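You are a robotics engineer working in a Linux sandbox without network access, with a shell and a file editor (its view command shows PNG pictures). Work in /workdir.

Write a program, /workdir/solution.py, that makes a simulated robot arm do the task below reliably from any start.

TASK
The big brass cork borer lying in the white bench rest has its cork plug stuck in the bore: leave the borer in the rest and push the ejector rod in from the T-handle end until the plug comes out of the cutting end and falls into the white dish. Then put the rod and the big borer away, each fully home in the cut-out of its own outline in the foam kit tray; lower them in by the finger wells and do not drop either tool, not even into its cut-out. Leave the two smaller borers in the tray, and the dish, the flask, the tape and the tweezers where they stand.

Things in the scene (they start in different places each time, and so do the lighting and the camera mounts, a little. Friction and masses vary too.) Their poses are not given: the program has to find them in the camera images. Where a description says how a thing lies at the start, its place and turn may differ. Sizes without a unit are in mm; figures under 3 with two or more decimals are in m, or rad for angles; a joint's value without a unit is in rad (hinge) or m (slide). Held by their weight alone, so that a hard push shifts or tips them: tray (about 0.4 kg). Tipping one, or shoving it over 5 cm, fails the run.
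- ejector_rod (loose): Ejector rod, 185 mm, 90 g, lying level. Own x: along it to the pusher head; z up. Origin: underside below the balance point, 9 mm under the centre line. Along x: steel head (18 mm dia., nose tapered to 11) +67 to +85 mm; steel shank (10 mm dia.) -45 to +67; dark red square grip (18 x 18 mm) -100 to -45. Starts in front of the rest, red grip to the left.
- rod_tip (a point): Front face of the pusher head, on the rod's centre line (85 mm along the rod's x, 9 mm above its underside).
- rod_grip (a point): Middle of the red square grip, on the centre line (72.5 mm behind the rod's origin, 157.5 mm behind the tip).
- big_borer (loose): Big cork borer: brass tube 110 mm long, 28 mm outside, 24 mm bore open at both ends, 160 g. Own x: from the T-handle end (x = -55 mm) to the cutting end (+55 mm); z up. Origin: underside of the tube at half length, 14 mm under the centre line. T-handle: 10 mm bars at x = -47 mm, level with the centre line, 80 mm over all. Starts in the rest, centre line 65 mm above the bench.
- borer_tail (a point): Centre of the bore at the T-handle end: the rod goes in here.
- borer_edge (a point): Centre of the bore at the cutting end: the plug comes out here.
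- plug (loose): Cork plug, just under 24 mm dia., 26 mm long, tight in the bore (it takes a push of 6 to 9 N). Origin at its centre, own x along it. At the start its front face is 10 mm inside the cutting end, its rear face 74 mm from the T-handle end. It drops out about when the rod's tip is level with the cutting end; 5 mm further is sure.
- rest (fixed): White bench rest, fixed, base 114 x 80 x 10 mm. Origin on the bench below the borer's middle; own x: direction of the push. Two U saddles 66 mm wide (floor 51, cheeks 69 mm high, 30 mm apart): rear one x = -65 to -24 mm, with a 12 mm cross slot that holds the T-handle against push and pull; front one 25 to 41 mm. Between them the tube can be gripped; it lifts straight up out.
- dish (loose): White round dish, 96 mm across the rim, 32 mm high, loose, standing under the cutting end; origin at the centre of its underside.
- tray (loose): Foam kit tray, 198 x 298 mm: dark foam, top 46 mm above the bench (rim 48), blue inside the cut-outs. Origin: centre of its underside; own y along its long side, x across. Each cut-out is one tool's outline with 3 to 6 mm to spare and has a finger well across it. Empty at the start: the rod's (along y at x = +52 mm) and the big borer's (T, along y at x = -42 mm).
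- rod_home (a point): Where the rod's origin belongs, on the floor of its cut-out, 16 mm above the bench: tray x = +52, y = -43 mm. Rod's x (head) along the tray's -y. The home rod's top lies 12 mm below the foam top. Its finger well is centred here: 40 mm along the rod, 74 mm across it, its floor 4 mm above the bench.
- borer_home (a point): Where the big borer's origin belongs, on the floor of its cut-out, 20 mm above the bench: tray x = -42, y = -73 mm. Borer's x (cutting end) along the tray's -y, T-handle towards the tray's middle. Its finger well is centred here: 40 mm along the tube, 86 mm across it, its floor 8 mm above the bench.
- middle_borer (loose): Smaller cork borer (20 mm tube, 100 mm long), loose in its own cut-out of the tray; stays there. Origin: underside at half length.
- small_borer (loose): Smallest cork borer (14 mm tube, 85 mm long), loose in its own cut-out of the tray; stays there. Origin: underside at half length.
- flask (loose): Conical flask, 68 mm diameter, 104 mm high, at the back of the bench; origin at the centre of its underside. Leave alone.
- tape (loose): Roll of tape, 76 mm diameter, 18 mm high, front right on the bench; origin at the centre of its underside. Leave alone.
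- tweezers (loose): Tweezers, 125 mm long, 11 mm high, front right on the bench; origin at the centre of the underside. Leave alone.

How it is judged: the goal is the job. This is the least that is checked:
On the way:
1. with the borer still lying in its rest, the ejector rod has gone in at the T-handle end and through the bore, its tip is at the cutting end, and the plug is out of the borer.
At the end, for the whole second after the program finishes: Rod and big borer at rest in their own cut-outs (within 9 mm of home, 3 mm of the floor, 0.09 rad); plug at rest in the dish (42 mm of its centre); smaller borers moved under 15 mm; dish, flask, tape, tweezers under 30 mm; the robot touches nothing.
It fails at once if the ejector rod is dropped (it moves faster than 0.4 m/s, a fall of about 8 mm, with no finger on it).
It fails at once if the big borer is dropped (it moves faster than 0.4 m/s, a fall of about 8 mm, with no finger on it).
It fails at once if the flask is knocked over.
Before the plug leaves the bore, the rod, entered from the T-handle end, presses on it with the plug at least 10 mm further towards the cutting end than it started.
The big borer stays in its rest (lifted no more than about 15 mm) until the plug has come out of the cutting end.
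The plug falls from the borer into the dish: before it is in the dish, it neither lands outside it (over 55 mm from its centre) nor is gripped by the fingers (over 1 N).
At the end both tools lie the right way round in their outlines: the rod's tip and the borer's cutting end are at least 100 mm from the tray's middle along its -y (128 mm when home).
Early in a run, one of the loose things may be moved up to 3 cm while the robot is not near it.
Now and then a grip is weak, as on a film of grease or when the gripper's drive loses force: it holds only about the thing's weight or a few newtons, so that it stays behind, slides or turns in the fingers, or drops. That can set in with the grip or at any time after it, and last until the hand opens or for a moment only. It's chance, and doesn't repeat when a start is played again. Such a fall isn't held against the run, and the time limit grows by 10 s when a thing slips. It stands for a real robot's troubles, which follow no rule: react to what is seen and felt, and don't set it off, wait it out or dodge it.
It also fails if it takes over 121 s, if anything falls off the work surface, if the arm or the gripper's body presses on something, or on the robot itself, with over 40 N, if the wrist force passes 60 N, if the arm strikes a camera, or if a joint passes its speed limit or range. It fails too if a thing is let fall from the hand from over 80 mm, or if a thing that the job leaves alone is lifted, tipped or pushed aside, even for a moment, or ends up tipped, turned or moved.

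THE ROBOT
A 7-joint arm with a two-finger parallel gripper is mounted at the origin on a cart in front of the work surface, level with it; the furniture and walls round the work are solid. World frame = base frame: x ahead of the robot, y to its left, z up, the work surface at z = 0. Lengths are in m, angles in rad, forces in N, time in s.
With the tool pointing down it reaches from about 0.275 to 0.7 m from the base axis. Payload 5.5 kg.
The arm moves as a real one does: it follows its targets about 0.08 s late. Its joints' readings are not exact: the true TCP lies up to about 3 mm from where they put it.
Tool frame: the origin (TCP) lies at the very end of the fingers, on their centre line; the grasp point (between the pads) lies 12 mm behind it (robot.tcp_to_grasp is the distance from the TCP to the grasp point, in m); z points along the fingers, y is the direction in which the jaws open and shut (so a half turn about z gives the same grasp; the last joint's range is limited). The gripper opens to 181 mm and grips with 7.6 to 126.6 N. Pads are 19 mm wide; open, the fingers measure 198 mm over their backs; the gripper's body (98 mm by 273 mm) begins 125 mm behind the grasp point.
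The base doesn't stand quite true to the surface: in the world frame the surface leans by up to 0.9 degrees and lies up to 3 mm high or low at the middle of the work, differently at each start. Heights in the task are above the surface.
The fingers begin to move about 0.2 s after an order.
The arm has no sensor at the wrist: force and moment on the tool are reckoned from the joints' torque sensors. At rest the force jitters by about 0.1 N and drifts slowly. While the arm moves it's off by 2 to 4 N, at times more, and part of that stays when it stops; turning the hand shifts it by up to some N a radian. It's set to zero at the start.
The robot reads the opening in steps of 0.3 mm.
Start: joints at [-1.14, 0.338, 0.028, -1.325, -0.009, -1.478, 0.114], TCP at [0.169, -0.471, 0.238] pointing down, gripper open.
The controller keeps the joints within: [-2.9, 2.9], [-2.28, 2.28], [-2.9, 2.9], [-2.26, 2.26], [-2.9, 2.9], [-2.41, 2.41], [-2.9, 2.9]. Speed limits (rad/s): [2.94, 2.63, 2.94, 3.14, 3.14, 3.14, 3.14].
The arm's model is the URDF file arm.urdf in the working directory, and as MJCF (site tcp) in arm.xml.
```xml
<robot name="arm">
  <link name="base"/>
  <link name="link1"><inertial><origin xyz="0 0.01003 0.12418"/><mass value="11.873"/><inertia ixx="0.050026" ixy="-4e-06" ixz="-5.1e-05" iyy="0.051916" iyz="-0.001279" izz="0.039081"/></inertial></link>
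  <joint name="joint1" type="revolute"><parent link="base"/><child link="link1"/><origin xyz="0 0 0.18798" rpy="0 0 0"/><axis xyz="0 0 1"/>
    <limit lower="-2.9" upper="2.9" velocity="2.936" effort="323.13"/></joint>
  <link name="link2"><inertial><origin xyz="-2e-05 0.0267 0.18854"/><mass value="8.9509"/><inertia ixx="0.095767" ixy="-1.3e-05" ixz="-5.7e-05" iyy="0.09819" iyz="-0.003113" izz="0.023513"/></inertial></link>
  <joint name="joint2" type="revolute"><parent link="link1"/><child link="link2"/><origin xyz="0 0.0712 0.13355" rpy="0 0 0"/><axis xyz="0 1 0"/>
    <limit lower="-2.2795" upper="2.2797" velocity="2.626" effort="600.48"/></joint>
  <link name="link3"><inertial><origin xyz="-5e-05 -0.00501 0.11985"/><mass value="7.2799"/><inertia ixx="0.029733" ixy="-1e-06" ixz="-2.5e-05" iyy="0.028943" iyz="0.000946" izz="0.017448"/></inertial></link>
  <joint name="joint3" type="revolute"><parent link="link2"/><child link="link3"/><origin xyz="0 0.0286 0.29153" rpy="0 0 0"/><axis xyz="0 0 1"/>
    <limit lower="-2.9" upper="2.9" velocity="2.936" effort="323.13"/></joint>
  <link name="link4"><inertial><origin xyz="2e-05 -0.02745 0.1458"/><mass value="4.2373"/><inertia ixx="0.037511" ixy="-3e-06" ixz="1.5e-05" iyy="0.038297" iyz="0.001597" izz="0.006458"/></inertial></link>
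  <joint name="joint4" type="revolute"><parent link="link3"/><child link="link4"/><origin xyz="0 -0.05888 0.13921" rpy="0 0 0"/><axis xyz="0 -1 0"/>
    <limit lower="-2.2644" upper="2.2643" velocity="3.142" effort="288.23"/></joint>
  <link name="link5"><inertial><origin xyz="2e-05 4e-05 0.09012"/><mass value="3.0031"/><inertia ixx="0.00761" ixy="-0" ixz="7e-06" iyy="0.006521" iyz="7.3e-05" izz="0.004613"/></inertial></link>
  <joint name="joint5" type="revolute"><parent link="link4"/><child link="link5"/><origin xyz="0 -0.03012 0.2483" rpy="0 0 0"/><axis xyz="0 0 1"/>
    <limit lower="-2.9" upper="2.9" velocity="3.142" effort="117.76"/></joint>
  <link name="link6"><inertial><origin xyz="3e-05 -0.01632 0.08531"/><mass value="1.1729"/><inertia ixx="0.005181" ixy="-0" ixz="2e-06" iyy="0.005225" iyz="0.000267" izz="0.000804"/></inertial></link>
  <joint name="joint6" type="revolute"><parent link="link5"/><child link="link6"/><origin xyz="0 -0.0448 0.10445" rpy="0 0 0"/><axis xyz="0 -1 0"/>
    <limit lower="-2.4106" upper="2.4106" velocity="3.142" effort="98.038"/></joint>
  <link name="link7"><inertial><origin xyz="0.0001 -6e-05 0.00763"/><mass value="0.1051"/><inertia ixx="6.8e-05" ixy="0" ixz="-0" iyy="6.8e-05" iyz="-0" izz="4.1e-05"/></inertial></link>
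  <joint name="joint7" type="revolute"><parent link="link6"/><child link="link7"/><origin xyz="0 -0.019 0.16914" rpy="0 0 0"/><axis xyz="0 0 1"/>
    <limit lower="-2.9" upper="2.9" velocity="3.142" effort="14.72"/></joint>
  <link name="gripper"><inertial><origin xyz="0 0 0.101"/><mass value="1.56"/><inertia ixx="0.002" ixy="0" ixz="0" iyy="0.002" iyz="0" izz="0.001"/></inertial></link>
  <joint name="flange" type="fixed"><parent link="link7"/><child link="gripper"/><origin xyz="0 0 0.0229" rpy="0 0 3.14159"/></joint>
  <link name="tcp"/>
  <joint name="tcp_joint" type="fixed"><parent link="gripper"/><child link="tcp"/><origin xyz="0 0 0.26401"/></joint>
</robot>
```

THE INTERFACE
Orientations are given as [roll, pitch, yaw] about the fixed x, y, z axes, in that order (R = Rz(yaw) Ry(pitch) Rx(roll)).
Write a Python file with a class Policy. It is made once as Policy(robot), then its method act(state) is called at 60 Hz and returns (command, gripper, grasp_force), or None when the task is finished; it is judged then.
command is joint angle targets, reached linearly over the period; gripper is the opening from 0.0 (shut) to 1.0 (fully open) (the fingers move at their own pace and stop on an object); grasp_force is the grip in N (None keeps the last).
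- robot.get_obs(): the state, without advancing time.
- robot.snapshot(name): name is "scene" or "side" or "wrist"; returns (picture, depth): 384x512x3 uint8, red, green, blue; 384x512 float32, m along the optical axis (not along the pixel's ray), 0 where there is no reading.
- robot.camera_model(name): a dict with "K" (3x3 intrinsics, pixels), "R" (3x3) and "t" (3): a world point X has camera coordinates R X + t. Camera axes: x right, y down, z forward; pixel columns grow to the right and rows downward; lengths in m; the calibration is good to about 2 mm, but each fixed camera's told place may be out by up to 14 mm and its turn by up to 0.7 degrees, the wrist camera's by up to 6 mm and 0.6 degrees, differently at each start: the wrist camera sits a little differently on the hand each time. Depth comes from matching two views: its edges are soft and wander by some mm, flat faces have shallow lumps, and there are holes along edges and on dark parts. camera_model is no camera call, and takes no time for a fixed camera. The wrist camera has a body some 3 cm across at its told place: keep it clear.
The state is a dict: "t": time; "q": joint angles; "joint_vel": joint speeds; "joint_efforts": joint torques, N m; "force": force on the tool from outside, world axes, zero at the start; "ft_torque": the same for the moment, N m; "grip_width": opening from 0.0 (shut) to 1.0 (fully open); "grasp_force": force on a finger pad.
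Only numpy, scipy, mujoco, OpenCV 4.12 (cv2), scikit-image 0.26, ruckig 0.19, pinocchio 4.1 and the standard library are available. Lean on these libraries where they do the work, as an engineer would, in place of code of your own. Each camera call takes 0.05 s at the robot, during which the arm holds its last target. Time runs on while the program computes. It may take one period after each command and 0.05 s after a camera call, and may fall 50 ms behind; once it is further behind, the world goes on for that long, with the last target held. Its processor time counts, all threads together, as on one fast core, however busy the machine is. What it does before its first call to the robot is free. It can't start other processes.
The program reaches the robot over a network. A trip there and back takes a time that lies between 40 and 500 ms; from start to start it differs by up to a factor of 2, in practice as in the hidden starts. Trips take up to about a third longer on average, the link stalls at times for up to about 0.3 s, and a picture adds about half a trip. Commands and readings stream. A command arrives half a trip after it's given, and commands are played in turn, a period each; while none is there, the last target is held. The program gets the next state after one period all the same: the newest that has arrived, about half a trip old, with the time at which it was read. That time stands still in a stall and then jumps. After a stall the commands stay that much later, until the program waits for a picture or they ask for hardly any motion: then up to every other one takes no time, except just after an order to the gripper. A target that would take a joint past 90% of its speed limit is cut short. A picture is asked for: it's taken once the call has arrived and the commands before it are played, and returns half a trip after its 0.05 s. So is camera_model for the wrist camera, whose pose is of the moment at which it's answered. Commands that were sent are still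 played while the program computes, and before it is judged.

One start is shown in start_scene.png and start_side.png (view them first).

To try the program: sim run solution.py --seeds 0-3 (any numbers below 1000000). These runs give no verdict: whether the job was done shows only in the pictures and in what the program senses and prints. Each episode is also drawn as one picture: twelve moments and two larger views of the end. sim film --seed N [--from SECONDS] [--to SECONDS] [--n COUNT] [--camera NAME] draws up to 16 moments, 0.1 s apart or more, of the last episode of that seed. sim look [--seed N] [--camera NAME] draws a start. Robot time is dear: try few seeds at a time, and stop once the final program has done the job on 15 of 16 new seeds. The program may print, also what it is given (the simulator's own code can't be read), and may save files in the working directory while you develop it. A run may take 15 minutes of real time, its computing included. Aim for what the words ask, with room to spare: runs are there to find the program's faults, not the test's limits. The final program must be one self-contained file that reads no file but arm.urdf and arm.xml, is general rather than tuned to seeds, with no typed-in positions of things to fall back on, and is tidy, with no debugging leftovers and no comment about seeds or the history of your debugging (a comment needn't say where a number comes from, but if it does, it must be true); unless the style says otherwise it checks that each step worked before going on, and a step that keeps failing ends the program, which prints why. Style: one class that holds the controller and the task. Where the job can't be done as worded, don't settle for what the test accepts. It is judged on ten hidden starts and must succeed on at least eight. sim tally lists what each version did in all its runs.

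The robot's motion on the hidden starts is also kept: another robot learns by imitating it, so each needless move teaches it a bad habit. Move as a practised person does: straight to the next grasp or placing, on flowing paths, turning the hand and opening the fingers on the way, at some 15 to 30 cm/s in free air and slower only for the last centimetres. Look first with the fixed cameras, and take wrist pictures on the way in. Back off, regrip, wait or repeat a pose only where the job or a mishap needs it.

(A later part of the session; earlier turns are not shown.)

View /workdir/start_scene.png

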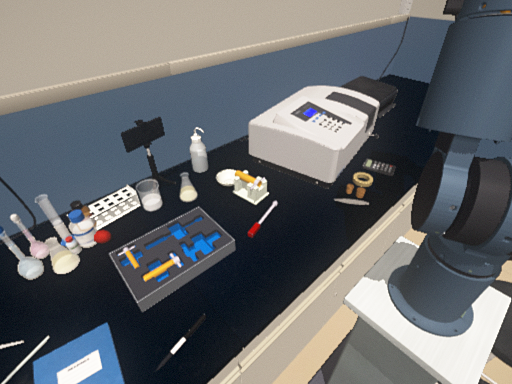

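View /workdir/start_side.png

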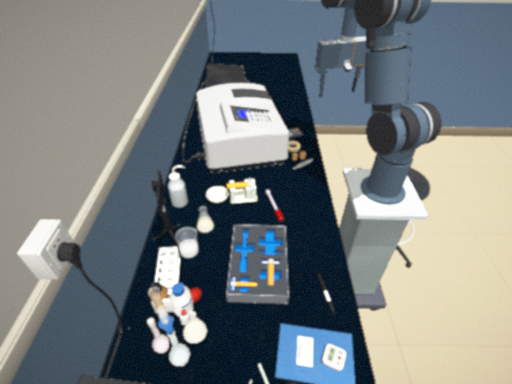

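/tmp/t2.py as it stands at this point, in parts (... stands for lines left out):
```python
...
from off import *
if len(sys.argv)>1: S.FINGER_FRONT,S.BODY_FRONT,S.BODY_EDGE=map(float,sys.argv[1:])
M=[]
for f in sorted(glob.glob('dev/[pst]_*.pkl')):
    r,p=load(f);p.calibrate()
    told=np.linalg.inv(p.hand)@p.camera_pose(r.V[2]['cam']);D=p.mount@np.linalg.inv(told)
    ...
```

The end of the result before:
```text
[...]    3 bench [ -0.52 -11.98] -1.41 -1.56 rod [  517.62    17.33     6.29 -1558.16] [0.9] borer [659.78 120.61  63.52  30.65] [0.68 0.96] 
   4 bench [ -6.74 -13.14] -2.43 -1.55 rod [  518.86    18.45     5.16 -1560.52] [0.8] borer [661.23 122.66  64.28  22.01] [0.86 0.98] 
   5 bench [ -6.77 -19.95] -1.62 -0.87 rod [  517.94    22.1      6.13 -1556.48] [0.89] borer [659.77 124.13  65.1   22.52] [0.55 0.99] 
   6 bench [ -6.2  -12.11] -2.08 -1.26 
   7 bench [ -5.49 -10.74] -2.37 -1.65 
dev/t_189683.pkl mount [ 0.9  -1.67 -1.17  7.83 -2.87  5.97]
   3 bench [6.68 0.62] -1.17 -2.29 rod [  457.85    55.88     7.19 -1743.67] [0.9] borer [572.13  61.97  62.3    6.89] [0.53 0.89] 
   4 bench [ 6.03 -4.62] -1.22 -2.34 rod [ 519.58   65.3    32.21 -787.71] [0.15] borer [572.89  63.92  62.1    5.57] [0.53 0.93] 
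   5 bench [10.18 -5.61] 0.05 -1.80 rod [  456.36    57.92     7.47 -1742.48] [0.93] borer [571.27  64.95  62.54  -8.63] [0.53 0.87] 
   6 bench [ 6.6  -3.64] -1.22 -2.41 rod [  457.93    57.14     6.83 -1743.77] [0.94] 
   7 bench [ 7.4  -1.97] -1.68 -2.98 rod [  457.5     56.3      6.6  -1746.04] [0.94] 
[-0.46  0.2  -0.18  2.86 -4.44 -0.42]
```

```bash
cd /workdir; cat > /tmp/t3.py <<'E'
import sys;sys.path.insert(0,'dev')
from off import *
def res(c):
    S.FINGER_FRONT,S.BODY_FRONT,S.BODY_EDGE=c;out=[]
    for f in sorted(glob.glob('dev/t_*.pkl')):
        r,p=load(f);p.calibrate();N=[];B=[]
        for r.i in(3,4,5,7):
            v=p.wrist_view();p.bench=p.find_bench(v)
            if r.i==7: z=p.bench_height((.38,.12))*1e3+1.1;break
            N.append(p.bench[:2,2]*1e3);B.append(max([p.fit(v,p.borer,g,(.01,)*3+(.2,)*3) for g in p.guess_borer(v)],key=lambda a:a[1])[0][:2,3]*1e3)
        out+=[(N[0][1]-N[2][1])/2,(B[0][1]-B[2][1])/2*3,z*3]
    return np.array(out)
c=np.array([.0105,.0328,.155])
for it in range(2):
    r0=res(c);J=np.stack([(res(c+h)-res(c-h))/2/.0004 for h in np.eye(3)*.0004],1);print(c*1e3,r0);c=c-np.linalg.lstsq(J,r0,rcond=None)[0]
print(c*1e3,res(c))
E
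python /tmp/t3.py
```

```text
[ 10.5  32.8 155. ] [ 3.98 -5.28 -3.8   3.12 -4.48 -1.74]
[  9.37  32.16 155.92] [ 0.48 -0.5  -1.09 -0.5   0.47  0.98]
[  9.36  32.14 155.94] [ 0.59 -0.5  -1.08 -0.38  0.45  0.98]
```

```bash
cd /workdir; cat > /tmp/task.txt <<'E'
    # ---------------------------------------------------------------- the task

    def task(self):
        self.calibrate()
        rod, borer = self.survey()
        yield from self.first_look(rod, borer)
        yield from self.eject_plug()
        yield from self.put_away(self.rod)
        yield from self.check_plug()
        yield from self.put_away(self.borer)
        yield from self.move([(self.raised(self.hand, 0.02), NEAR), (self.raised(self.hand, 0.08), FREE)])

    def survey(self):
        """Rough poses of the tray, the rod and the borer, and what else stands on the bench."""
        view = self.fixed_view("scene")
        self.tray.pose = self.guess_tray(view, (0.5, 0.0), 0.55, np.arange(-0.8, 0.81, 0.08))
        rods, borers = [], []
        for name in ("scene", "side"):
            if not (rods and borers):
                other = view if name == "scene" else self.fixed_view(name)
                rods = rods or self.guess_rod(other)
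                borers = borers or [pose for pose in self.guess_borer(other)
                                    if abs(pose[2, 3] - BORE_HEIGHT) < 0.016]
        if not (rods and borers):
            raise RuntimeError("the fixed cameras don't show the rod and the borer")
        rod, borer = (self.on_bench(pose[:3, 3], height, self.angles(pose)[2])
                      for pose, height in ((rods[0], self.rod.radius), (borers[0], BORE_HEIGHT)))

        x, y, z = np.moveaxis(view.points, -1, 0)
        bench = (view.depth > 0) & (x > BENCH_FRONT) & (z > -0.02) & (z < 0.3)
        bright = view.rgb[..., 0] > np.median(view.rgb[..., 0][bench]) + 70
        things = view.points[bench & (bright | (z > 0.02))]
        along, across, _ = self.apply(np.linalg.inv(rod), things).T
        on_rod = (abs(along + 0.007) < 0.12) & (abs(across) < 0.03) & (things[:, 2] < 0.03)
        on_robot = np.linalg.norm(things[:, :2] - self.hand[:2, 3], axis=1) < 0.2
        self.things = things[~on_rod & ~(on_robot & (things[:, 2] > 0.1))]
        self.draw_map()
        return rod, borer

    def first_look(self, rod, borer):
        """One wrist picture of both the rod and the borer, on the way in to the rod's grip."""
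        self.opening = GRIP_WIDTH + JAW_PLAY
        targets = np.vstack([self.apply(rod, [(-0.1, 0, 0), (0.02, 0, 0)]),
                             self.apply(borer, [(-BORE_END, 0, 0), (BORE_END, 0, 0)])])
        view = yield from self.look_at(targets, rod @ self.frame((PUSH_GRIP, 0, 0)), margin=0.018)
        self.rod.last, self.borer.last = rod, borer
        self.locate(view, self.rod)
        if not self.locate(view, self.borer):
            yield from self.find(self.borer)
        found = self.borer.pose
        self.rest = self.on_bench(found[:3, 3], BORE_HEIGHT, self.angles(found)[2])
        if abs(found[2, 3] - self.rest[2, 3]) > 0.005:
            raise RuntimeError("the borer isn't lying in its rest")
        self.rest[2, 3] = found[2, 3]
        # The rough pose lies 7 mm off the middle of the brass, whichever way round it was taken.
        brass = self.frame((BRASS_MIDDLE, 0, 0))
        shift = (found @ brass - borer @ brass)[:2, 3]
        self.things[:, :2] += shift
        self.tray.pose[:2, 3] += shift
        self.draw_map()

    def eject_plug(self):
        """Push the plug out, and leave the rod on the bench to be taken by its middle."""
        plug_out = False
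        for _ in range(TRIES):
            if not (yield from self.pick(self.rod, PUSH_GRIP, GRIP_WIDTH)):
                continue
            if (yield from self.line_up()) and not plug_out:
                plug_out = yield from self.push()
            if self.held is not None:
                back = [(self.rod_at(-0.04), NEAR)] if self.in_rest(self.hand @ self.held) else []
                yield from self.set_down(self.rod, back)
            if self.rod.pose is None:
                yield from self.find(self.rod)
            if plug_out and not self.in_rest(self.rod.pose):
                return
        raise RuntimeError("the rod couldn't be pushed through the borer and drawn out again")

    def line_up(self):
        """Bring the held rod onto the bore's axis, and check that it still sits right in the hand."""
        self.lean = self.choose_lean(lambda lean: [self.rod_at(depth, lean) for depth in (-0.04, 0.04, 0.12)])
        rod = self.hand @ self.held
        tip = self.apply(self.held, (ROD_TIP, 0, 0))
        if self.in_rest(rod):
            ways = [(self.rod_at(self.tip_depth(rod)), FINE)]
        else:
            lifted = self.raised(self.hand, max(0.015, self.rest[2, 3] - rod[2, 3] - 0.015))
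            ways = [(self.raised(self.hand, 0.006), FINE), (lifted, FREE),
                    *self.route(lifted, self.rod_at(-0.042), tip), (self.rod_at(-0.022), NEAR)]
        if not (yield from self.move(ways, tip)):
            return False
        return self.check_grip((yield from self.look(settle=0.05)), self.rod, max_tilt=0.06)

    def push(self):
        """Drive the rod through the bore; true if its tip is then seen to be past the cutting end."""
        for _ in range(2):
            depth = self.tip_depth(self.hand @ self.held)
            ways = [(self.rod_at(goal), speed) for goal, speed in
                    ((depth, FINE), (0.012, FINE), (0.062, 0.09), (PUSH_DEPTH, FINE)) if goal >= depth]
            fingers = self.apply(np.linalg.inv(self.rest), ways[-1][0][:3, 3])[0] + FINGER_FRONT
            if fingers > REST_REAR - 0.004 or not (yield from self.move(ways, limit=22.0)):
                return False
            view = yield from self.look(settle=0.15)
            red = self.apply(np.linalg.inv(view.hand @ self.held), view.points[self.is_red(view)])
            red = red[np.hypot(red[:, 1], red[:, 2]) < 0.016]
            if len(red) < 50:
                return False
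            self.held = self.held @ self.frame((np.percentile(red[:, 0], 99) - ROD_GRIP_FRONT, 0, 0))
            if self.tip_depth(view.hand @ self.held) > 2 * BORE_END + 0.004:
                return True
        return False

    def check_plug(self):
        """On the way in to the borer: where it lies now, and that the plug is in the dish."""
        self.opening = self.borer.width + JAW_PLAY
        dish = self.apply(self.rest, (BORE_END + 0.04, 0, 0.015 - BORE_HEIGHT))
        targets = np.vstack([self.apply(self.rest, [(-BORE_END, 0, 0), (BORE_END, 0, 0)]), dish])
        view = yield from self.look_at(targets, self.rest, margin=0.008)
        self.locate(view, self.borer)
        for name in ("wrist", "side", "scene"):
            view = view if name == "wrist" else self.fixed_view(name)
            offset = view.points - dish
            cork = self.is_brown(view) & (np.hypot(offset[..., 0], offset[..., 1]) < 0.05) & (offset[..., 2] < 0.025)
            if np.sum((view.depth[cork] / view.k[0, 0]) ** 2) > 1e-4:
                return
        raise RuntimeError("the plug isn't in the dish")

    def put_away(self, tool):
        """Take a tool by its middle and lower it into its cut-out, the fingers in the well."""
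        for attempt in range(TRIES + 1):
            if self.held is None:
                if tool.pose is None:
                    yield from self.find(tool)
                if self.is_home(tool):
                    return
                if attempt == TRIES or not (yield from self.pick(tool, tool.balance, tool.width)):
                    continue
            lifted = self.raised(self.hand, 0.035)
            ways = [(self.raised(self.hand, 0.008), FINE), (lifted, NEAR)]
            if not (yield from self.move(ways + self.route(lifted, self.raised(self.tool_home(tool), 0.052)))):
                continue
            view = yield from self.look()
            self.locate_tray(view)
            if not self.check_grip(view, tool, max_tilt=0.2) or abs(self.held[0, 3]) > 0.008:
                yield from self.set_down(tool)
                continue
            home = self.tool_home(tool)
            ways = [(self.raised(home, 0.046), NEAR), (self.raised(home, SET_DOWN_GAP), FINE)]
            if (yield from self.move(ways, limit=9.0)):
                self.locate_tray((yield from self.release(tool)))
        raise RuntimeError(f"the {tool.name} couldn't be put into its cut-out")

    def rod_at(self, depth, lean=None):
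        """The hand pose that has the held rod on the bore's axis, its tip `depth` inside."""
        roll = self.lean if lean is None else lean
        return self.rest @ self.frame((depth - BORE_END - ROD_TIP, 0, 0), (roll, 0, 0)) @ np.linalg.inv(self.held)

    def tip_depth(self, rod):
        return self.apply(np.linalg.inv(self.rest) @ rod, (ROD_TIP, 0, 0))[0] + BORE_END

    def in_rest(self, rod):
        """Whether the rod's head is in the bore or between the cheeks before it."""
        x, y, z = self.apply(np.linalg.inv(self.rest) @ rod, (ROD_TIP, 0, 0))
        return REST_REAR - 0.005 < x < BORE_END + 0.03 and np.hypot(y, z) < 0.014

    def tool_home(self, tool):
        """The hand pose that has the held tool at home, leaning no more than the well allows."""
        home = self.tray.pose @ tool.home
        lean = self.angles(np.linalg.inv(self.held))[0]
        return home @ self.frame(angles=(np.clip(lean, -MAX_LEAN, MAX_LEAN) - lean, 0, 0)) @ np.linalg.inv(self.held)

    def is_home(self, tool):
        error = np.linalg.inv(self.tray.pose @ tool.home) @ tool.pose
        return (np.hypot(*error[:2, 3]) < 0.006 and error[2, 3] < 0.002
                and np.all(abs(self.angles(error)) < (0.07, 0.03, 0.06)))

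    # ---------------------------------------------------------------- handling

    def pick(self, tool, along, width):
        """Grip a tool at `along` on its axis, where it is `width` wide; true if it is held."""
        self.opening = width + JAW_PLAY
        if tool.pose is None:
            yield from self.find(tool)
        grasp = self.choose_grasp(tool, along)
        above, close = (grasp @ self.frame((0, 0, height)) for height in (0.04, 0.012))
        x, y, z = self.apply(np.linalg.inv(grasp), self.hand[:3, 3])
        if abs(y) < 0.005 and abs(z) < 0.005 and abs(x) < 0.09:
            # The jaws already straddle the tool: slide them along it.
            ways = [(self.raised(self.hand, 0.006), NEAR), (grasp @ self.frame((0, 0, 0.006)), 0.16)]
        else:
            ways = [*self.route(self.hand, above), (close, NEAR)]
        pose, tool.pose = tool.pose, None
        if not (yield from self.move([*ways, (grasp, FINE)])):
            return False

        # On a round part the jaws stop just short of shut, so they can't close over a lost tool.
        self.opening = 0.0 if width == GRIP_WIDTH else width - 0.004
        self.squeeze = PUSH_FORCE if width == GRIP_WIDTH else CARRY_FORCE
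        yield from self.wait(1.5, lambda: self.state["grasp_force"] > 0.6 * self.squeeze)
        if self.state["grasp_force"] < 0.4 * self.squeeze or abs(self.jaws() - width) > 0.003:
            self.opening = width + JAW_PLAY
            yield from self.wait(1.5, lambda: self.jaws() > self.opening - 0.003)
            return False
        # The jaws have centred the tool and squared it to themselves.
        held = np.linalg.inv(self.forward(self.state["q"])) @ pose
        roll, pitch, yaw = self.angles(held)
        self.held = self.frame(held[:3, 3] * (1, 0, 1), (roll, pitch, np.pi * round(yaw / np.pi)))
        self.in_hand = tool
        return True

    def choose_grasp(self, tool, along):
        """The hand pose for a grip, shifted along the tool if the fingers have no room there."""
        _, pitch, yaw = self.angles(tool.pose)
        turned = abs(self.joint_yaw(tool.pose) - np.arctan2(tool.pose[1, 3], tool.pose[0, 3])) > 2.6
        axis = self.frame(tool.pose[:3, 3], (0, pitch, yaw))
        x, y, z = self.apply(np.linalg.inv(axis), tool.seen[::2, ::2].reshape(-1, 3)).T
        beside = (abs(abs(y) - self.opening / 2 - 0.004) < 0.006) & (z < 0.04)
        options = []
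        for shift in (0, -0.004, 0.004, -0.015, 0.015, -0.03, 0.03):
            place = axis @ self.frame((along + shift, 0, 0))
            floor = self.bench_height(place[:3, 3]) - place[2, 3] + FINGER_FRONT * abs(np.sin(pitch))
            under = z[beside & (abs(x - along - shift) < FINGER_FRONT + 0.003)]
            if len(under) > 10:
                floor = max(floor, np.percentile(under, 90) - 0.001)
            options.append((min(tool.sink, -floor - FINGER_GAP), place))
        sink, place = max(options, key=lambda option: min(option[0], 0.004))
        if sink < 0.001:
            raise RuntimeError(f"there is no room for the fingers beside the {tool.name}")

        def grasp(lean):
            return place @ self.frame(angles=(lean, 0, 0)) @ self.frame((0, 0, -sink), (0, 0, np.pi * turned))
        free_below = self.bench_height(place[:3, 3]) < place[2, 3] - 0.055
        return grasp(self.choose_lean(lambda lean: [grasp(lean)]) if free_below else 0.0)

    def check_grip(self, view, tool, max_tilt):
        """Measure how the tool sits in the hand; false if it has turned or slid too far."""
        pose, quality = self.fit(view, self.visible_part(tool, view.hand @ self.held), view.hand @ self.held,
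                                 (0.006, 0.001, 0.004, 0.003, 0.05, 0.004))
        held = np.linalg.inv(view.hand) @ pose
        if quality < GOOD_FIT or abs(self.angles(held)[1]) > max_tilt or held[2, 3] < 0.001:
            return False
        self.held = held
        return True

    def set_down(self, tool, ways=()):
        """Lay the held tool on the nearest free piece of bench, after any first `ways`."""
        start = ways[-1][0] if ways else self.hand
        down = self.free_spot(tool, start @ self.held) @ np.linalg.inv(self.held)
        pivot = self.apply(self.held, (tool.axis[-1], 0, 0))
        ways = [*ways, *self.route(start, self.raised(down, 0.03), pivot),
                (self.raised(down, 0.012), NEAR), (self.raised(down, SET_DOWN_GAP), FINE)]
        yield from self.move(ways, pivot, limit=20.0)
        if self.held is not None:
            if self.hand[2, 3] > down[2, 3] + 0.02:
                raise RuntimeError(f"something is in the way of setting the {tool.name} down")
            yield from self.release(tool)

    def release(self, tool):
        """Open the jaws and see how the tool lies."""
        tool.last, self.held = self.hand @ self.held, None
        yield from self.wait(0.1)
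        self.opening = max(self.jaws(), tool.width) + JAW_PLAY
        view = yield from self.look(settle=0.35)
        self.locate(view, tool, search=False)
        return view

    def find(self, tool):
        """Look for a tool from above: where it was last, then wherever the fixed cameras suggest."""
        self.opening = max(self.opening, self.jaws(), tool.width + JAW_PLAY)
        for name in ("wrist", "scene", "side"):
            if name == "wrist":
                places = [self.on_bench(tool.last[:3, 3], 0.03, self.angles(tool.last)[2])]
            else:
                places = sorted(tool.guess(self.fixed_view(name)),
                                key=lambda pose: np.linalg.norm((pose - tool.last)[:3, 3]))
                places = places[:1] if tool is self.rod else places[:6:2]
            for place in places:
                ends = self.apply(place, np.outer(tool.axis[[0, -1]], (1, 0, 0)))
                view = yield from self.look_at(ends, place, margin=0.04 if tool is self.borer else 0.02)
                if self.locate(view, tool):
                    return
        raise RuntimeError(f"the {tool.name} can't be found")

    def locate(self, view, tool, search=True):
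        """Set a lying tool's pose from a wrist view; false if it isn't there."""
        roll = 0.5 if search and tool is self.borer else 0.005
        best, tool.pose = GOOD_FIT, None
        for guess in [tool.last, *(tool.guess(view) if search else [])]:
            pose, quality = self.fit(view, self.visible_part(tool, guess), guess, (0.01, 0.01, 0.01, roll, 0.2, 0.2))
            if quality > best:
                best, tool.pose, tool.seen = quality, pose, view.points
        if tool.pose is not None:
            tool.last = tool.pose
        return tool.pose is not None

    def visible_part(self, tool, pose):
        """The tool's model, less the part of the rod that is inside the borer."""
        if tool is not self.rod or self.rest is None or not self.in_rest(pose):
            return tool
        mouth = ROD_TIP - self.tip_depth(pose) - 0.004
        return SimpleNamespace(edges=tool.edges[tool.edges[:, 0] < mouth], faces=tool.faces[tool.faces[:, 0] < mouth])

    def locate_tray(self, view):
        slack = (0.01, 0.01, 0.01, 0.03, 0.03, 0.1)
        pose, quality = self.fit(view, self.tray, self.tray.pose, slack)
        if quality < 0.75:
            yaws = self.angles(self.tray.pose)[2] + np.arange(-0.28, 0.29, 0.04)
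            again = self.fit(view, self.tray, self.guess_tray(view, self.tray.pose[:2, 3], 0.07, yaws), slack)
            pose, quality = max((pose, quality), again, key=lambda result: result[1])
        if quality < 0.4:
            raise RuntimeError("the tray's cut-outs can't be made out")
        self.tray.pose = pose
        self.draw_map()

    def look(self, settle=0.25):
        yield from self.wait(settle)
        view = self.wrist_view()
        self.bench = self.find_bench(view, self.room[self.cells(view.points)] > 0)
        return view

    def look_at(self, targets, next_pose, margin):
        """Take a picture of the targets from the place that is least out of the way to `next_pose`."""
        turn = self.frame(angles=(0, 0, self.angles(next_pose)[2]))
        if abs(self.joint_yaw(next_pose) - np.arctan2(next_pose[1, 3], next_pose[0, 3])) > 2.6:
            turn = turn @ self.frame(angles=(0, 0, np.pi))
        grid = np.mgrid[-0.18:0.061:0.015, -0.12:0.121:0.02, 0.06:0.25:0.02].reshape(3, -1).T
        places = self.apply(turn, grid) + targets.mean(axis=0) * (1, 1, 0)
        shape = self.apply(turn, self.outline())
        places = places[self.reachable(places) & (self.headroom(places[:, None] + shape) > CLEARANCE)]
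        if not len(places):
            raise RuntimeError("there is no place to look from")

        corners = self.apply(turn, margin * np.array([(1, 1, 0), (1, -1, 0), (-1, 1, 0), (-1, -1, 0)]))
        points = ((targets[:, None] + corners).reshape(-1, 3) - places[:, None]) @ turn[:3, :3]
        eye = self.mount[:3, 3]
        at_tips, at_body = (eye + (points - eye) * (eye[2] - z) / (eye[2] - points[..., 2:])
                            for z in (0.0, BODY_EDGE))
        hidden = (at_body[..., 0] < BODY_FRONT + 0.003) | ((at_tips[..., 0] < FINGER_FRONT) & (abs(at_tips[..., 1]) < 0.06))
        in_picture = self.project(SimpleNamespace(camera=self.mount, k=self.wrist_k), points)[2]
        cost = (np.linalg.norm(places - self.hand[:3, 3], axis=1) + 1.5 * np.linalg.norm(places - next_pose[:3, 3], axis=1)
                + 0.1 * np.sum(hidden | ~in_picture, axis=1))
        turn[:3, 3] = places[cost.argmin()]
        if not (yield from self.move(self.route(self.hand, turn))):
            raise RuntimeError("the hand ran into something")
        return (yield from self.look())

    # ---------------------------------------------------------------- the map of the bench

    def draw_map(self):
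        """Heights of what stands on the bench, widened by how unsure its place is."""
        things = self.things
        centres = np.dstack([*np.indices(MAP_SHAPE) + 0.5]) * MAP_CELL + MAP_CORNER
        boxes = [(self.tray.pose, -TRAY_HALF - 0.04, TRAY_HALF + 0.04, TRAY_RIM)]
        if self.rest is not None:
            boxes.append((self.rest, (REST_REAR - 0.012, -0.052), (BORE_END + 0.01, 0.052), BORE_HEIGHT + 0.014))
        heights = np.zeros(MAP_SHAPE, np.float32)
        for pose, low, high, top in boxes:
            flat = (things[:, :2] - pose[:2, 3]) @ pose[:2, :2]
            own = np.all((flat > np.subtract(low, 0.015)) & (flat < np.add(high, 0.015)), axis=1)
            things = things[~own | (things[:, 2] > top + 0.015)]
        np.maximum.at(heights, self.cells(things), np.maximum(things[:, 2], 0.015))
        heights = cv2.dilate(heights, cv2.getStructuringElement(cv2.MORPH_ELLIPSE, (5, 5)))
        for pose, low, high, top in boxes:
            flat = (centres - pose[:2, 3]) @ pose[:2, :2]
            heights = np.maximum(heights, top * np.all((flat > low) & (flat < high), axis=-1))
        self.heights = heights
        self.room = MAP_CELL * ndimage.distance_transform_edt((heights == 0) & (centres[..., 0] > BENCH_FRONT))

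    @staticmethod
    def cells(points):
        index = np.clip(((points[..., :2] - MAP_CORNER) / MAP_CELL).astype(int), 0, np.subtract(MAP_SHAPE, 1))
        return index[..., 0], index[..., 1]

    def headroom(self, points):
        """How far the lowest of each set of points is above the things under it."""
        return (points[..., 2] - self.heights[self.cells(points)] - self.bench_height(points)).min(axis=-1)

    def outline(self):
        """Points on the underside of the hand and of what it holds."""
        parts = [FINGER_TIPS, BODY_UNDERSIDE]
        if self.held is not None:
            parts.append(self.apply(self.held, self.in_hand.underside))
        return np.vstack(parts)

    @staticmethod
    def reachable(places):
        """Whether an upright hand at these places has its wrist at a fair distance from the shoulder."""
        distance = np.hypot(np.hypot(places[..., 0], places[..., 1]), places[..., 2] + WRIST_OVER_SHOULDER)
        return (distance > 0.36) & (distance < 0.755)

    def choose_lean(self, poses):
        """The least sideways lean at which the hand's body clears tall things in `poses(lean)`."""
        def room(lean):
            return min(CLEARANCE, *(self.headroom(self.apply(pose, BODY_UNDERSIDE)) for pose in poses(lean)))
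        return max(sorted(np.linspace(-MAX_LEAN, MAX_LEAN, 9), key=abs), key=room)

    def free_spot(self, tool, now):
        """A pose near `now` in which the tool can lie on the bench and be gripped again."""
        grid = np.mgrid[-0.3:0.301:0.015, -0.3:0.301:0.015, 0:1].reshape(3, -1).T
        places = grid + now[:3, 3] * (1, 1, 0)
        places[:, 2] = self.bench_height(places)
        hand = self.apply(np.linalg.inv(self.held), (0, 0, 0)) * (1, 0, 0)
        best = (np.inf, None)
        for turned in (0.0, -0.5, -1.0, -1.5):
            yaw = self.angles(now)[2] + turned
            turn = self.frame(angles=(0, 0, yaw))
            free = self.room[self.cells(places[:, None] + self.apply(turn, tool.underside))].min(axis=1) > 0.022
            for grip in (hand, (0, 0, 0)):
                free &= self.headroom(places[:, None] + self.apply(turn, BODY_UNDERSIDE + grip)) > CLEARANCE
                free &= self.reachable(places + self.apply(turn, grip))
            travel = np.linalg.norm((places + self.apply(turn, hand) - self.apply(now, hand))[:, :2], axis=1)
            cost = np.where(free, travel + 0.03 * abs(turned), np.inf)
            if cost.min() < best[0]:
                best = (cost.min(), self.on_bench(places[cost.argmin()], tool.radius, yaw))
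        if best[1] is None:
            raise RuntimeError(f"there is no free place for the {tool.name}")
        return best[1]

    def route(self, start, goal, pivot=(0, 0, 0)):
        """Ways from start to goal: a straight line, pulled taut over whatever stands under it."""
        poses = self.between(start, goal, pivot, 25)
        shape = self.outline()
        lifts = [max(0.0, CLEARANCE - self.headroom(self.apply(pose, shape))) for pose in poses]
        hull = []
        for i, lift in enumerate(lifts):
            while len(hull) > 1 and ((lifts[hull[-1]] - lifts[hull[-2]]) * (i - hull[-2])
                                     <= (lift - lifts[hull[-2]]) * (hull[-1] - hull[-2])):
                hull.pop()
            hull.append(i)
        ways = [(self.raised(poses[i], lifts[i]), FREE) for i in hull[1:]]
        if lifts[0] > 0:
            ways.insert(0, (self.raised(start, lifts[0] + 0.008), 0.16))
        return ways + [(goal, 0.16)]

    # ---------------------------------------------------------------- motion

    def move(self, ways, pivot=(0, 0, 0), limit=18.0):
        """Follow (pose, speed) ways in one flowing motion, the hand's `pivot` on straight lines.

        Returns false if the held tool is lost, or, after backing off, if the force on the hand
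        changes by more than `limit`.
        """
        path = self.plan(ways, pivot)
        self.recall_integrator()
        force, done, empty = self.state["force"], True, 0
        for i, self.q in enumerate(path):
            yield
            empty = empty + 1 if self.held is not None and self.state["grasp_force"] < 0.2 else 0
            if np.linalg.norm(self.state["force"] - force) > limit:
                reached = np.linalg.norm(path[:i + 1] - self.state["q"], axis=1).argmin()
                steps = np.linspace(i, max(0, reached - 8), max(4, (i - reached) // 2))
            elif empty > 3:
                steps = np.minimum(i + np.cumsum(np.linspace(0.9, 0, 8)), len(path) - 1)
                self.in_hand.last, self.held = self.forward(self.state["q"]) @ self.held, None
            else:
                continue
            done = False
            for step in steps:
                self.q = np.array([np.interp(step, np.arange(len(path)), joint) for joint in path.T])
                yield
            break
        self.hand = self.forward(self.q)
        self.still_since = self.state["t"]
        if not done:
            yield from self.wait(0.5)
        return done

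    def plan(self, ways, pivot):
        """Joint targets, one a period: the ways at their speeds, with the corners smoothed."""
        start, joints, times = self.hand, [self.q], [0.0]
        for goal, speed in ways:
            distance = max(np.linalg.norm(self.apply(goal, p) - self.apply(start, p)) for p in (pivot, (0, 0, 0)))
            angle = Rotation.from_matrix(start[:3, :3].T @ goal[:3, :3]).magnitude()
            count = 1 + int(max(distance / 0.015, angle / 0.06))
            period = max(distance / speed, angle / (TURN * speed / FREE), 1e-4) / count
            for pose in self.between(start, goal, pivot, count + 1)[1:]:
                joints.append(self.inverse(pose, joints[-1]))
                times.append(times[-1] + max(period, abs(joints[-1] - joints[-2]).max() / JOINT_SPEED))
            start = goal
        window = np.hanning(int(BLEND * RATE))
        clock = np.arange(-len(window) + 2, times[-1] * RATE + len(window) - 1) / RATE
        return np.stack([np.convolve(np.interp(clock, times, joint), window / window.sum(), "valid")
                         for joint in np.transpose(joints)], axis=1)

    def between(self, start, goal, pivot, count):
        ends = [np.r_[self.apply(pose, pivot), self.angles(pose)[:2], self.joint_yaw(pose)] for pose in (start, goal)]
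        steps = np.linspace(*ends, count)
        poses = np.tile(np.eye(4), (count, 1, 1))
        poses[:, :3, :3] = Rotation.from_euler("xyz", steps[:, 3:]).as_matrix()
        poses[:, :3, 3] = steps[:, :3] - poses[:, :3, :3] @ pivot
        return poses

    def inverse(self, hand, q):
        """Joint angles for a hand pose, close to `q`, with the elbow kept up."""
        jacobian = np.zeros((7, 7))
        jacobian[6, 2] = 1
        q3 = 0.9 * q[2]
        for _ in range(8):
            now = self.forward(q)
            error = np.r_[hand[:3, 3] - now[:3, 3],
                          Rotation.from_matrix(hand[:3, :3] @ now[:3, :3].T).as_rotvec(), q3 - q[2]]
            if abs(error).max() < 3e-5:
                break
            mujoco.mj_comPos(self.model, self.data)
            mujoco.mj_jacSite(self.model, self.data, jacobian[:3], jacobian[3:6], self.model.site("tcp").id)
            q = q + np.linalg.solve(jacobian.T @ jacobian + 1e-6 * np.eye(7), jacobian.T @ error)
        if abs(error).max() > 1e-3 or np.any(abs(q) > self.model.jnt_range[:, 1] - 0.02):
            raise RuntimeError("a pose is out of the arm's reach")
        return q

    def feed_forward(self):
        """The offset to the joint targets that cancels the servos' friction and inertia."""
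        speed = (self.q - self.q_before) * RATE
        way = np.tanh(speed / 0.002)
        friction = way * JOINT_FRICTION - abs(way) * self.integrator
        inertia = np.clip(JOINT_INERTIA * (speed - self.speed_before) * RATE, -0.015, 0.015)
        self.integrator += friction * np.exp(-(speed / INTEGRATOR_SPEED) ** 2) / (INTEGRATOR_TIME * RATE)
        self.q_before, self.speed_before = self.q, speed
        return friction + inertia

    def recall_integrator(self):
        """Account for what the servos' integrators gathered while the arm stood stuck."""
        rested = self.state["t"] - self.still_since
        if rested > 0.4:
            gathered = (self.q - self.state["q"]) * rested / INTEGRATOR_TIME
            self.integrator = np.clip(self.integrator + gathered, -JOINT_FRICTION, JOINT_FRICTION)

    def wait(self, seconds, until=lambda: False):
        for _ in range(int(seconds * RATE)):
            if until():
                return
            yield

    def jaws(self):
        return self.state["grip_width"] * JAW_SPAN
E
python - <<'E'
s=open('solution.py').read()
s=s.replace("    #TASK\n",open('/tmp/task.txt').read())
def rep(a,b):
    global s
    assert s.count(a)==1,(a,s.count(a))
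    s=s.replace(a,b)
rep("0.0105, 0.0328, 0.155","0.0095, 0.0322, 0.156")
rep("""FREE, NEAR, FINE, TURN = 0.28, 0.12, 0.045, 1.4
""","""FREE, NEAR, FINE, TURN, JOINT_SPEED = 0.28, 0.12, 0.045, 1.4, 1.7
BLEND = 0.38                # s over which a change of speed or direction is spread
WRIST_OVER_SHOULDER = 0.135  # with the TCP on the bench and the hand upright

PUSH_FORCE, CARRY_FORCE = 28.0, 20.0
JAW_PLAY = 0.018            # how much wider than a tool the jaws open
FINGER_GAP = 0.0028         # kept under the finger tips: the arm is too stiff to touch down
SET_DOWN_GAP = 0.0006
CLEARANCE = 0.012
MAX_LEAN = 0.24
GOOD_FIT = 0.55
""")
rep("""ROD_TIP, ROD_GRIP = 0.085, -0.0725
BORE_END, BORE_HEIGHT = 0.055, 0.065
""","""ROD_TIP, ROD_GRIP, ROD_GRIP_FRONT, GRIP_WIDTH = 0.085, -0.0725, -0.045, 0.018
PUSH_GRIP, PUSH_DEPTH = -0.071, 0.117
BORE_END, BORE_HEIGHT, BRASS_MIDDLE, REST_REAR = 0.055, 0.065, 0.007, -0.065
""")
rep("MAP_CELL, MAP_CORNER","BENCH_FRONT = 0.265\nMAP_CELL, MAP_CORNER")
rep("""self.opening, self.squeeze = JAW_SPAN, 25.0
        self.bench = np.eye(4)
""","""self.opening, self.squeeze = JAW_SPAN, CARRY_FORCE
        self.in_hand, self.held = None, None  # the tool last gripped, and its pose in the hand
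        self.lean = 0.0
        self.mount = self.wrist_k = None
        self.bench, self.rest = np.eye(4), None
        self.things = self.heights = self.room = None
""")
rep("np.array(view.depth.shape[::-1]) - 3","np.subtract(PICTURE, 3)")
rep("RATE = 60\n","RATE = 60\nPICTURE = (512, 384)\n")
rep("""        red, green, blue = np.moveaxis(view.rgb, -1, 0)
        is_red = (red - np.maximum(green, blue) > 0.3 * red) & (red > 45) & (green - blue < 0.13 * red)
""","""        red, is_red = view.rgb[..., 0].copy(), self.is_red(view)
""")
rep("""        red, green, blue = np.moveaxis(view.rgb, -1, 0)
        is_brass = (green - blue > 0.17 * red) & (red - blue > 0.25 * red) & (red > 60)
""","")
rep("self.blobs(view, is_brass)","self.blobs(view, self.is_brown(view))")
rep("self.frame((-0.007, 0, 0))","self.frame((-BRASS_MIDDLE, 0, 0))")
rep("    def blobs(self",'''    @staticmethod
    def is_red(view):
        red, green, blue = np.moveaxis(view.rgb, -1, 0)
        return (red - np.maximum(green, blue) > 0.3 * red) & (red > 45) & (green - blue < 0.13 * red)

    @staticmethod
    def is_brown(view):
        """Brass or cork."""
        red, green, blue = np.moveaxis(view.rgb, -1, 0)
        return (green - blue > 0.15 * red) & (red - blue > 0.25 * red) & (red > 60)

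    def blobs(self''')
rep("""            axis=np.linspace(-0.1, ROD_TIP, 14), radius=0.009, cuts=ROD_CUTS, pose=None,
""","""            axis=(-0.1, ROD_TIP), radius=0.009, width=0.01, balance=0.0, sink=0.007,
            underside=np.array([(x, 0, -0.009) for x in np.linspace(-0.1, ROD_TIP, 14)]),
            cuts=ROD_CUTS, pose=None, last=None, seen=None,
""")
rep("""            axis=np.linspace(-BORE_END, BORE_END, 9), radius=0.014, cuts=BORER_CUTS, pose=None,
""","""            axis=(-BORE_END, BORE_END), radius=0.014, width=0.028, balance=-0.004, sink=0.01,
            underside=np.array([(x, y, -0.014) for x in np.linspace(-BORE_END, BORE_END, 9) for y in (-0.01, 0.01)]
                               + [(-0.047, y, -0.005) for y in (-0.04, 0.04)]),
            cuts=BORER_CUTS, pose=None, last=None, seen=None,
""")
rep("tool.axis[[0, -1]]","tool.axis")
rep("    @staticmethod\n    def apply(",'''    def joint_yaw(self, pose):
        """A pose's yaw, unwrapped about the direction from the base as the last joint needs it."""
        bearing = np.arctan2(pose[1, 3], pose[0, 3])
        return bearing + (self.angles(pose)[2] - bearing + np.pi) % (2 * np.pi) - np.pi

    @staticmethod
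    def raised(pose, height):
        pose = pose.copy()
        pose[2, 3] += height
        return pose

    @staticmethod
    def apply(''')
open('solution.py','w').write(s)
E
cat > dev/mk.py <<'E'
"""Builds dev/run.py: the solution plus logging (and optional extra test code)."""
import sys
s=open('solution.py').read().replace('class Policy:','class Base:')
s+='''
import pickle,time
np.set_printoptions(precision=1,suppress=True,linewidth=200)
class Rec:
    def __init__(s,r): s.r=r;s.V=[]
    def get_obs(s): return s.r.get_obs()
    def camera_model(s,n):
        c=s.r.camera_model(n);s.__dict__['cam_'+n]=c;return c
    def snapshot(s,n):
        p=s.r.snapshot(n);s.V.append(dict(name=n,pic=p,obs=s.r.get_obs(),cam=s.__dict__.get('cam_'+n)));return p
class Logged(Base):
    def __init__(s,robot):
        s.log=[];s.fits=[];s.ev=[];s.file='dev/r_%d.pkl'%int(time.time()*100%1e8);s.saved=0
        super().__init__(Rec(robot));print(s.file)
    def say(s,*a): print('%.1f'%s.state['t'],*a);s.ev.append((len(s.log),s.state['t'],a))
    def six(s,T): return np.r_[T[:3,3],s.angles(T)]*1e3
    def save(s): pickle.dump(dict(V=s.robot.V,log=s.log,fits=s.fits,ev=s.ev,mount=s.mount,k=s.wrist_k,heights=s.heights),open(s.file,'wb'))
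    def act(s,st):
        try: r=super().act(st)
        except Exception: s.save();raise
        if r is None: s.save();s.say('END')
        else: s.log.append((st,s.q,r))
        return r
    def fit(s,view,thing,guess,slack):
        T,q=super().fit(view,thing,guess,slack);n=getattr(thing,'name','tray' if thing is s.tray else 'rodpart')
        s.fits.append((len(s.robot.V)-1,n,T,q,guess));return T,q
    def wrist_view(s):
        v=super().wrist_view();s.save();return v
    def locate(s,view,tool,search=True):
        n=len(s.fits);ok=super().locate(view,tool,search);s.say('locate',tool.name,ok and s.six(tool.pose),[round(float(f[3]),2) for f in s.fits[n:]]);return ok
    def locate_tray(s,view):
        n=len(s.fits);super().locate_tray(view);s.say('tray',s.six(s.tray.pose),[round(float(f[3]),2) for f in s.fits[n:]])
    def check_grip(s,view,tool,max_tilt):
        h=s.held;ok=super().check_grip(view,tool,max_tilt);s.say('grip',ok,s.six(h),s.six(np.linalg.inv(view.hand)@s.fits[-1][2]),'%.2f'%s.fits[-1][3]);return ok
    def is_home(s,tool):
        ok=super().is_home(tool);e=s.six(np.linalg.inv(s.tray.pose@tool.home)@tool.pose)
        if abs(e[:2]).max()<30: s.say('home',tool.name,ok,e)
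        return ok
    def pick(s,*a):
        ok=yield from super().pick(*a);s.say('pick',a[0].name,ok,'w %.1f F %.1f roll %.2f'%(s.jaws()*1e3,s.state['grasp_force'],s.angles(s.hand)[0]));return ok
    def push(s):
        ok=yield from super().push();s.say('push',ok,s.held is not None and '%.1f'%(s.tip_depth(s.hand@s.held)*1e3),'lean %.2f'%s.lean);return ok
    def move(s,*a,**k):
        s.ev.append((len(s.log),s.state['t'],('move',)))
        ok=yield from super().move(*a,**k)
        if not ok: s.say('MOVE ABORTED','lost' if s.held is None else 'force',s.hand[:3,3]*1e3)
        return ok
'''
s+=open(sys.argv[1]).read() if len(sys.argv)>1 else 'class Policy(Logged): pass\n'
open('dev/run.py','w').write(s)
E
cat > /tmp/t4.py <<'E'
import sys;sys.path.insert(0,'dev')
from off import *
ims=[]
for f in sorted(glob.glob('dev/[pst]_*.pkl')):
    r,p=load(f);p.calibrate();t=time.process_time();rod,bor=p.survey();print(f,six(p,rod),six(p,bor),six(p,p.tray.pose),time.process_time()-t)
    p.rest=bor if abs(p.angles(bor)[2])<1.5 else bor@p.frame((.014,0,0),(0,0,np.pi));p.draw_map()
    a=cv2.resize(cv2.applyColorMap(np.clip(p.heights.T[::-1]/.22*255,0,255).astype(np.uint8),cv2.COLORMAP_TURBO),None,fx=4,fy=4,interpolation=0)
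    px=lambda X:(int((X[0]+.2)*400),int((.9-X[1])*400))
    p.in_hand=p.rod;p.held=p.frame((.071,0,.006));p.lean=p.choose_lean(lambda lean: [p.rod_at(depth, lean) for depth in (-0.04, 0.04, 0.12)])
    t=time.process_time();spot=p.free_spot(p.rod,p.rod_at(-.04)@p.held);print('  lean',p.lean,six(p,spot),time.process_time()-t)
    for T,c in((rod,(255,255,255)),(spot,(0,0,255)),(p.rod_at(-.04)@p.held,(0,255,0))): cv2.line(a,px(p.apply(T,(-.1,0,0))),px(p.apply(T,(.085,0,0))),c,2)
    ims.append(a[80:620,140:])
    if f[4]=='s':
        for r.i in(10,11):
            v=p.wrist_view();t=time.process_time();p.locate_tray(v);T,q=p.fit(v,p.tray,p.tray.pose,(.01,)*3+(.1,)*3);P_,N,g=p.match_edges(v,T,p.tray.edges,.002);k=abs(g)<.002
            print('   tray',six(p,T),q,time.process_time()-t,'gaps',[np.round(np.median(g[k&(N@d>.8)])*1e3,2) for d in([1,0,0],[-1,0,0],[0,1,0],[0,-1,0])])
        tr=draw(p,v,[(p.tray,T)])
cv2.imwrite('/tmp/a.png',np.vstack([np.hstack(ims[:4]),np.hstack(ims[4:]+[ims[0]*0])]));cv2.imwrite('/tmp/b.png',tr)
E
python /tmp/t4.py
```

View /tmp/a.png

View /tmp/b.png

```text
dev/p_176043.pkl [  494.02   155.04     9.       0.       0.   -1884.96] [ 683.25   68.77   65.      0.      0.   3068.97] [496. 440.   0.   0.   0. -80.] 0.3739589110000001
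  lean 0.0 [474.76  82.84   9.     0.     0.   -72.63] 0.03629400100000013
dev/p_176046.pkl [  518.6    135.13     9.       0.       0.   -1605.7 ] [ 634.07   36.93   65.      0.      0.   3087.94] [548. 416.   0.   0.   0. -80.] 0.36841721199999977
  lean -0.06 [425.35  47.34   9.     0.     0.   -53.66] 0.027946308000000197
dev/s_181732.pkl [  537.64     7.84     9.       0.       0.   -1466.08] [ 680.48   14.26   65.      0.      0.   3070.17] [568. 328.   0.   0.   0.  -0.] 0.34233626500000014
  lean -0.18 [471.98  43.1    9.     0.     0.   -71.43] 0.03877050400000037
   tray [567.15 325.94  -0.21   1.24   7.15  41.48] 0.9488559892328399 0.06267108200000004 gaps [np.float64(0.17), np.float64(0.16), np.float64(-0.1), np.float64(-0.21)]
   tray [569.75 324.12   0.27  -0.63   4.45  46.58] 0.8149779735682819 0.057957253999999736 gaps [np.float64(0.03), np.float64(0.1), np.float64(-0.06), np.float64(-0.45)]
dev/s_181742.pkl [  475.65    56.       9.       0.       0.   -1954.77] [ 650.3   116.33   65.      0.      0.   2960.1 ] [ 556.  404.    0.    0.    0. -160.] 0.36387912
  lean 0.0 [ 444.49  151.35    9.      0.      0.   -181.49] 0.04150603400000019
   tray [ 546.62  402.91    0.42   14.52   10.03 -179.83] 0.9407665505226481 0.10237312900000006 gaps [np.float64(0.41), np.float64(0.29), np.float64(-0.14), np.float64(-0.33)]
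   tray [ 548.28  401.3    -0.52   12.51    5.88 -178.74] 0.9501505520240884 0.05824177600000002 gaps [np.float64(-0.14), np.float64(-0.13), np.float64(-0.22), np.float64(-0.59)]
dev/s_181747.pkl [  458.35     0.86     9.       0.       0.   -1745.33] [  637.53   160.52    65.       0.       0.   -3008.82] [508. 436.   0.   0.   0.  -0.] 0.34612321999999995
  lean 0.0 [445.23 134.84   9.     0.     0.   132.77] 0.03767268500000043
   tray [499.08 428.54   2.01   5.29  11.57 -26.39] 0.911496618641576 0.09565238899999962 gaps [np.float64(0.4), np.float64(0.26), np.float64(-0.23), np.float64(-0.11)]
   tray [500.34 426.53   1.42   0.87   8.21 -29.79] 0.9090909090909091 0.05695943999999997 gaps [np.float64(-0.09), np.float64(0.07), np.float64(-0.33), np.float64(-0.43)]
dev/t_189625.pkl [  519.09    30.54     9.       0.       0.   -1605.7 ] [ 665.66  129.     65.      0.      0.   3016.91] [584. 376.   0.   0.   0. 160.] 0.34644003300000037
  lean 0.0 [ 458.17  153.12    9.      0.      0.   -124.68] 0.03455747199999948
dev/t_189683.pkl [  459.64    49.59     9.       0.       0.   -1675.52] [ 598.42   65.85   65.      0.      0.   3122.68] [524. 372.   0.   0.   0.  -0.] 0.35473457600000025
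  lean 0.0 [404.45  69.52   9.     0.     0.   -18.92] 0.032021346000000506
```

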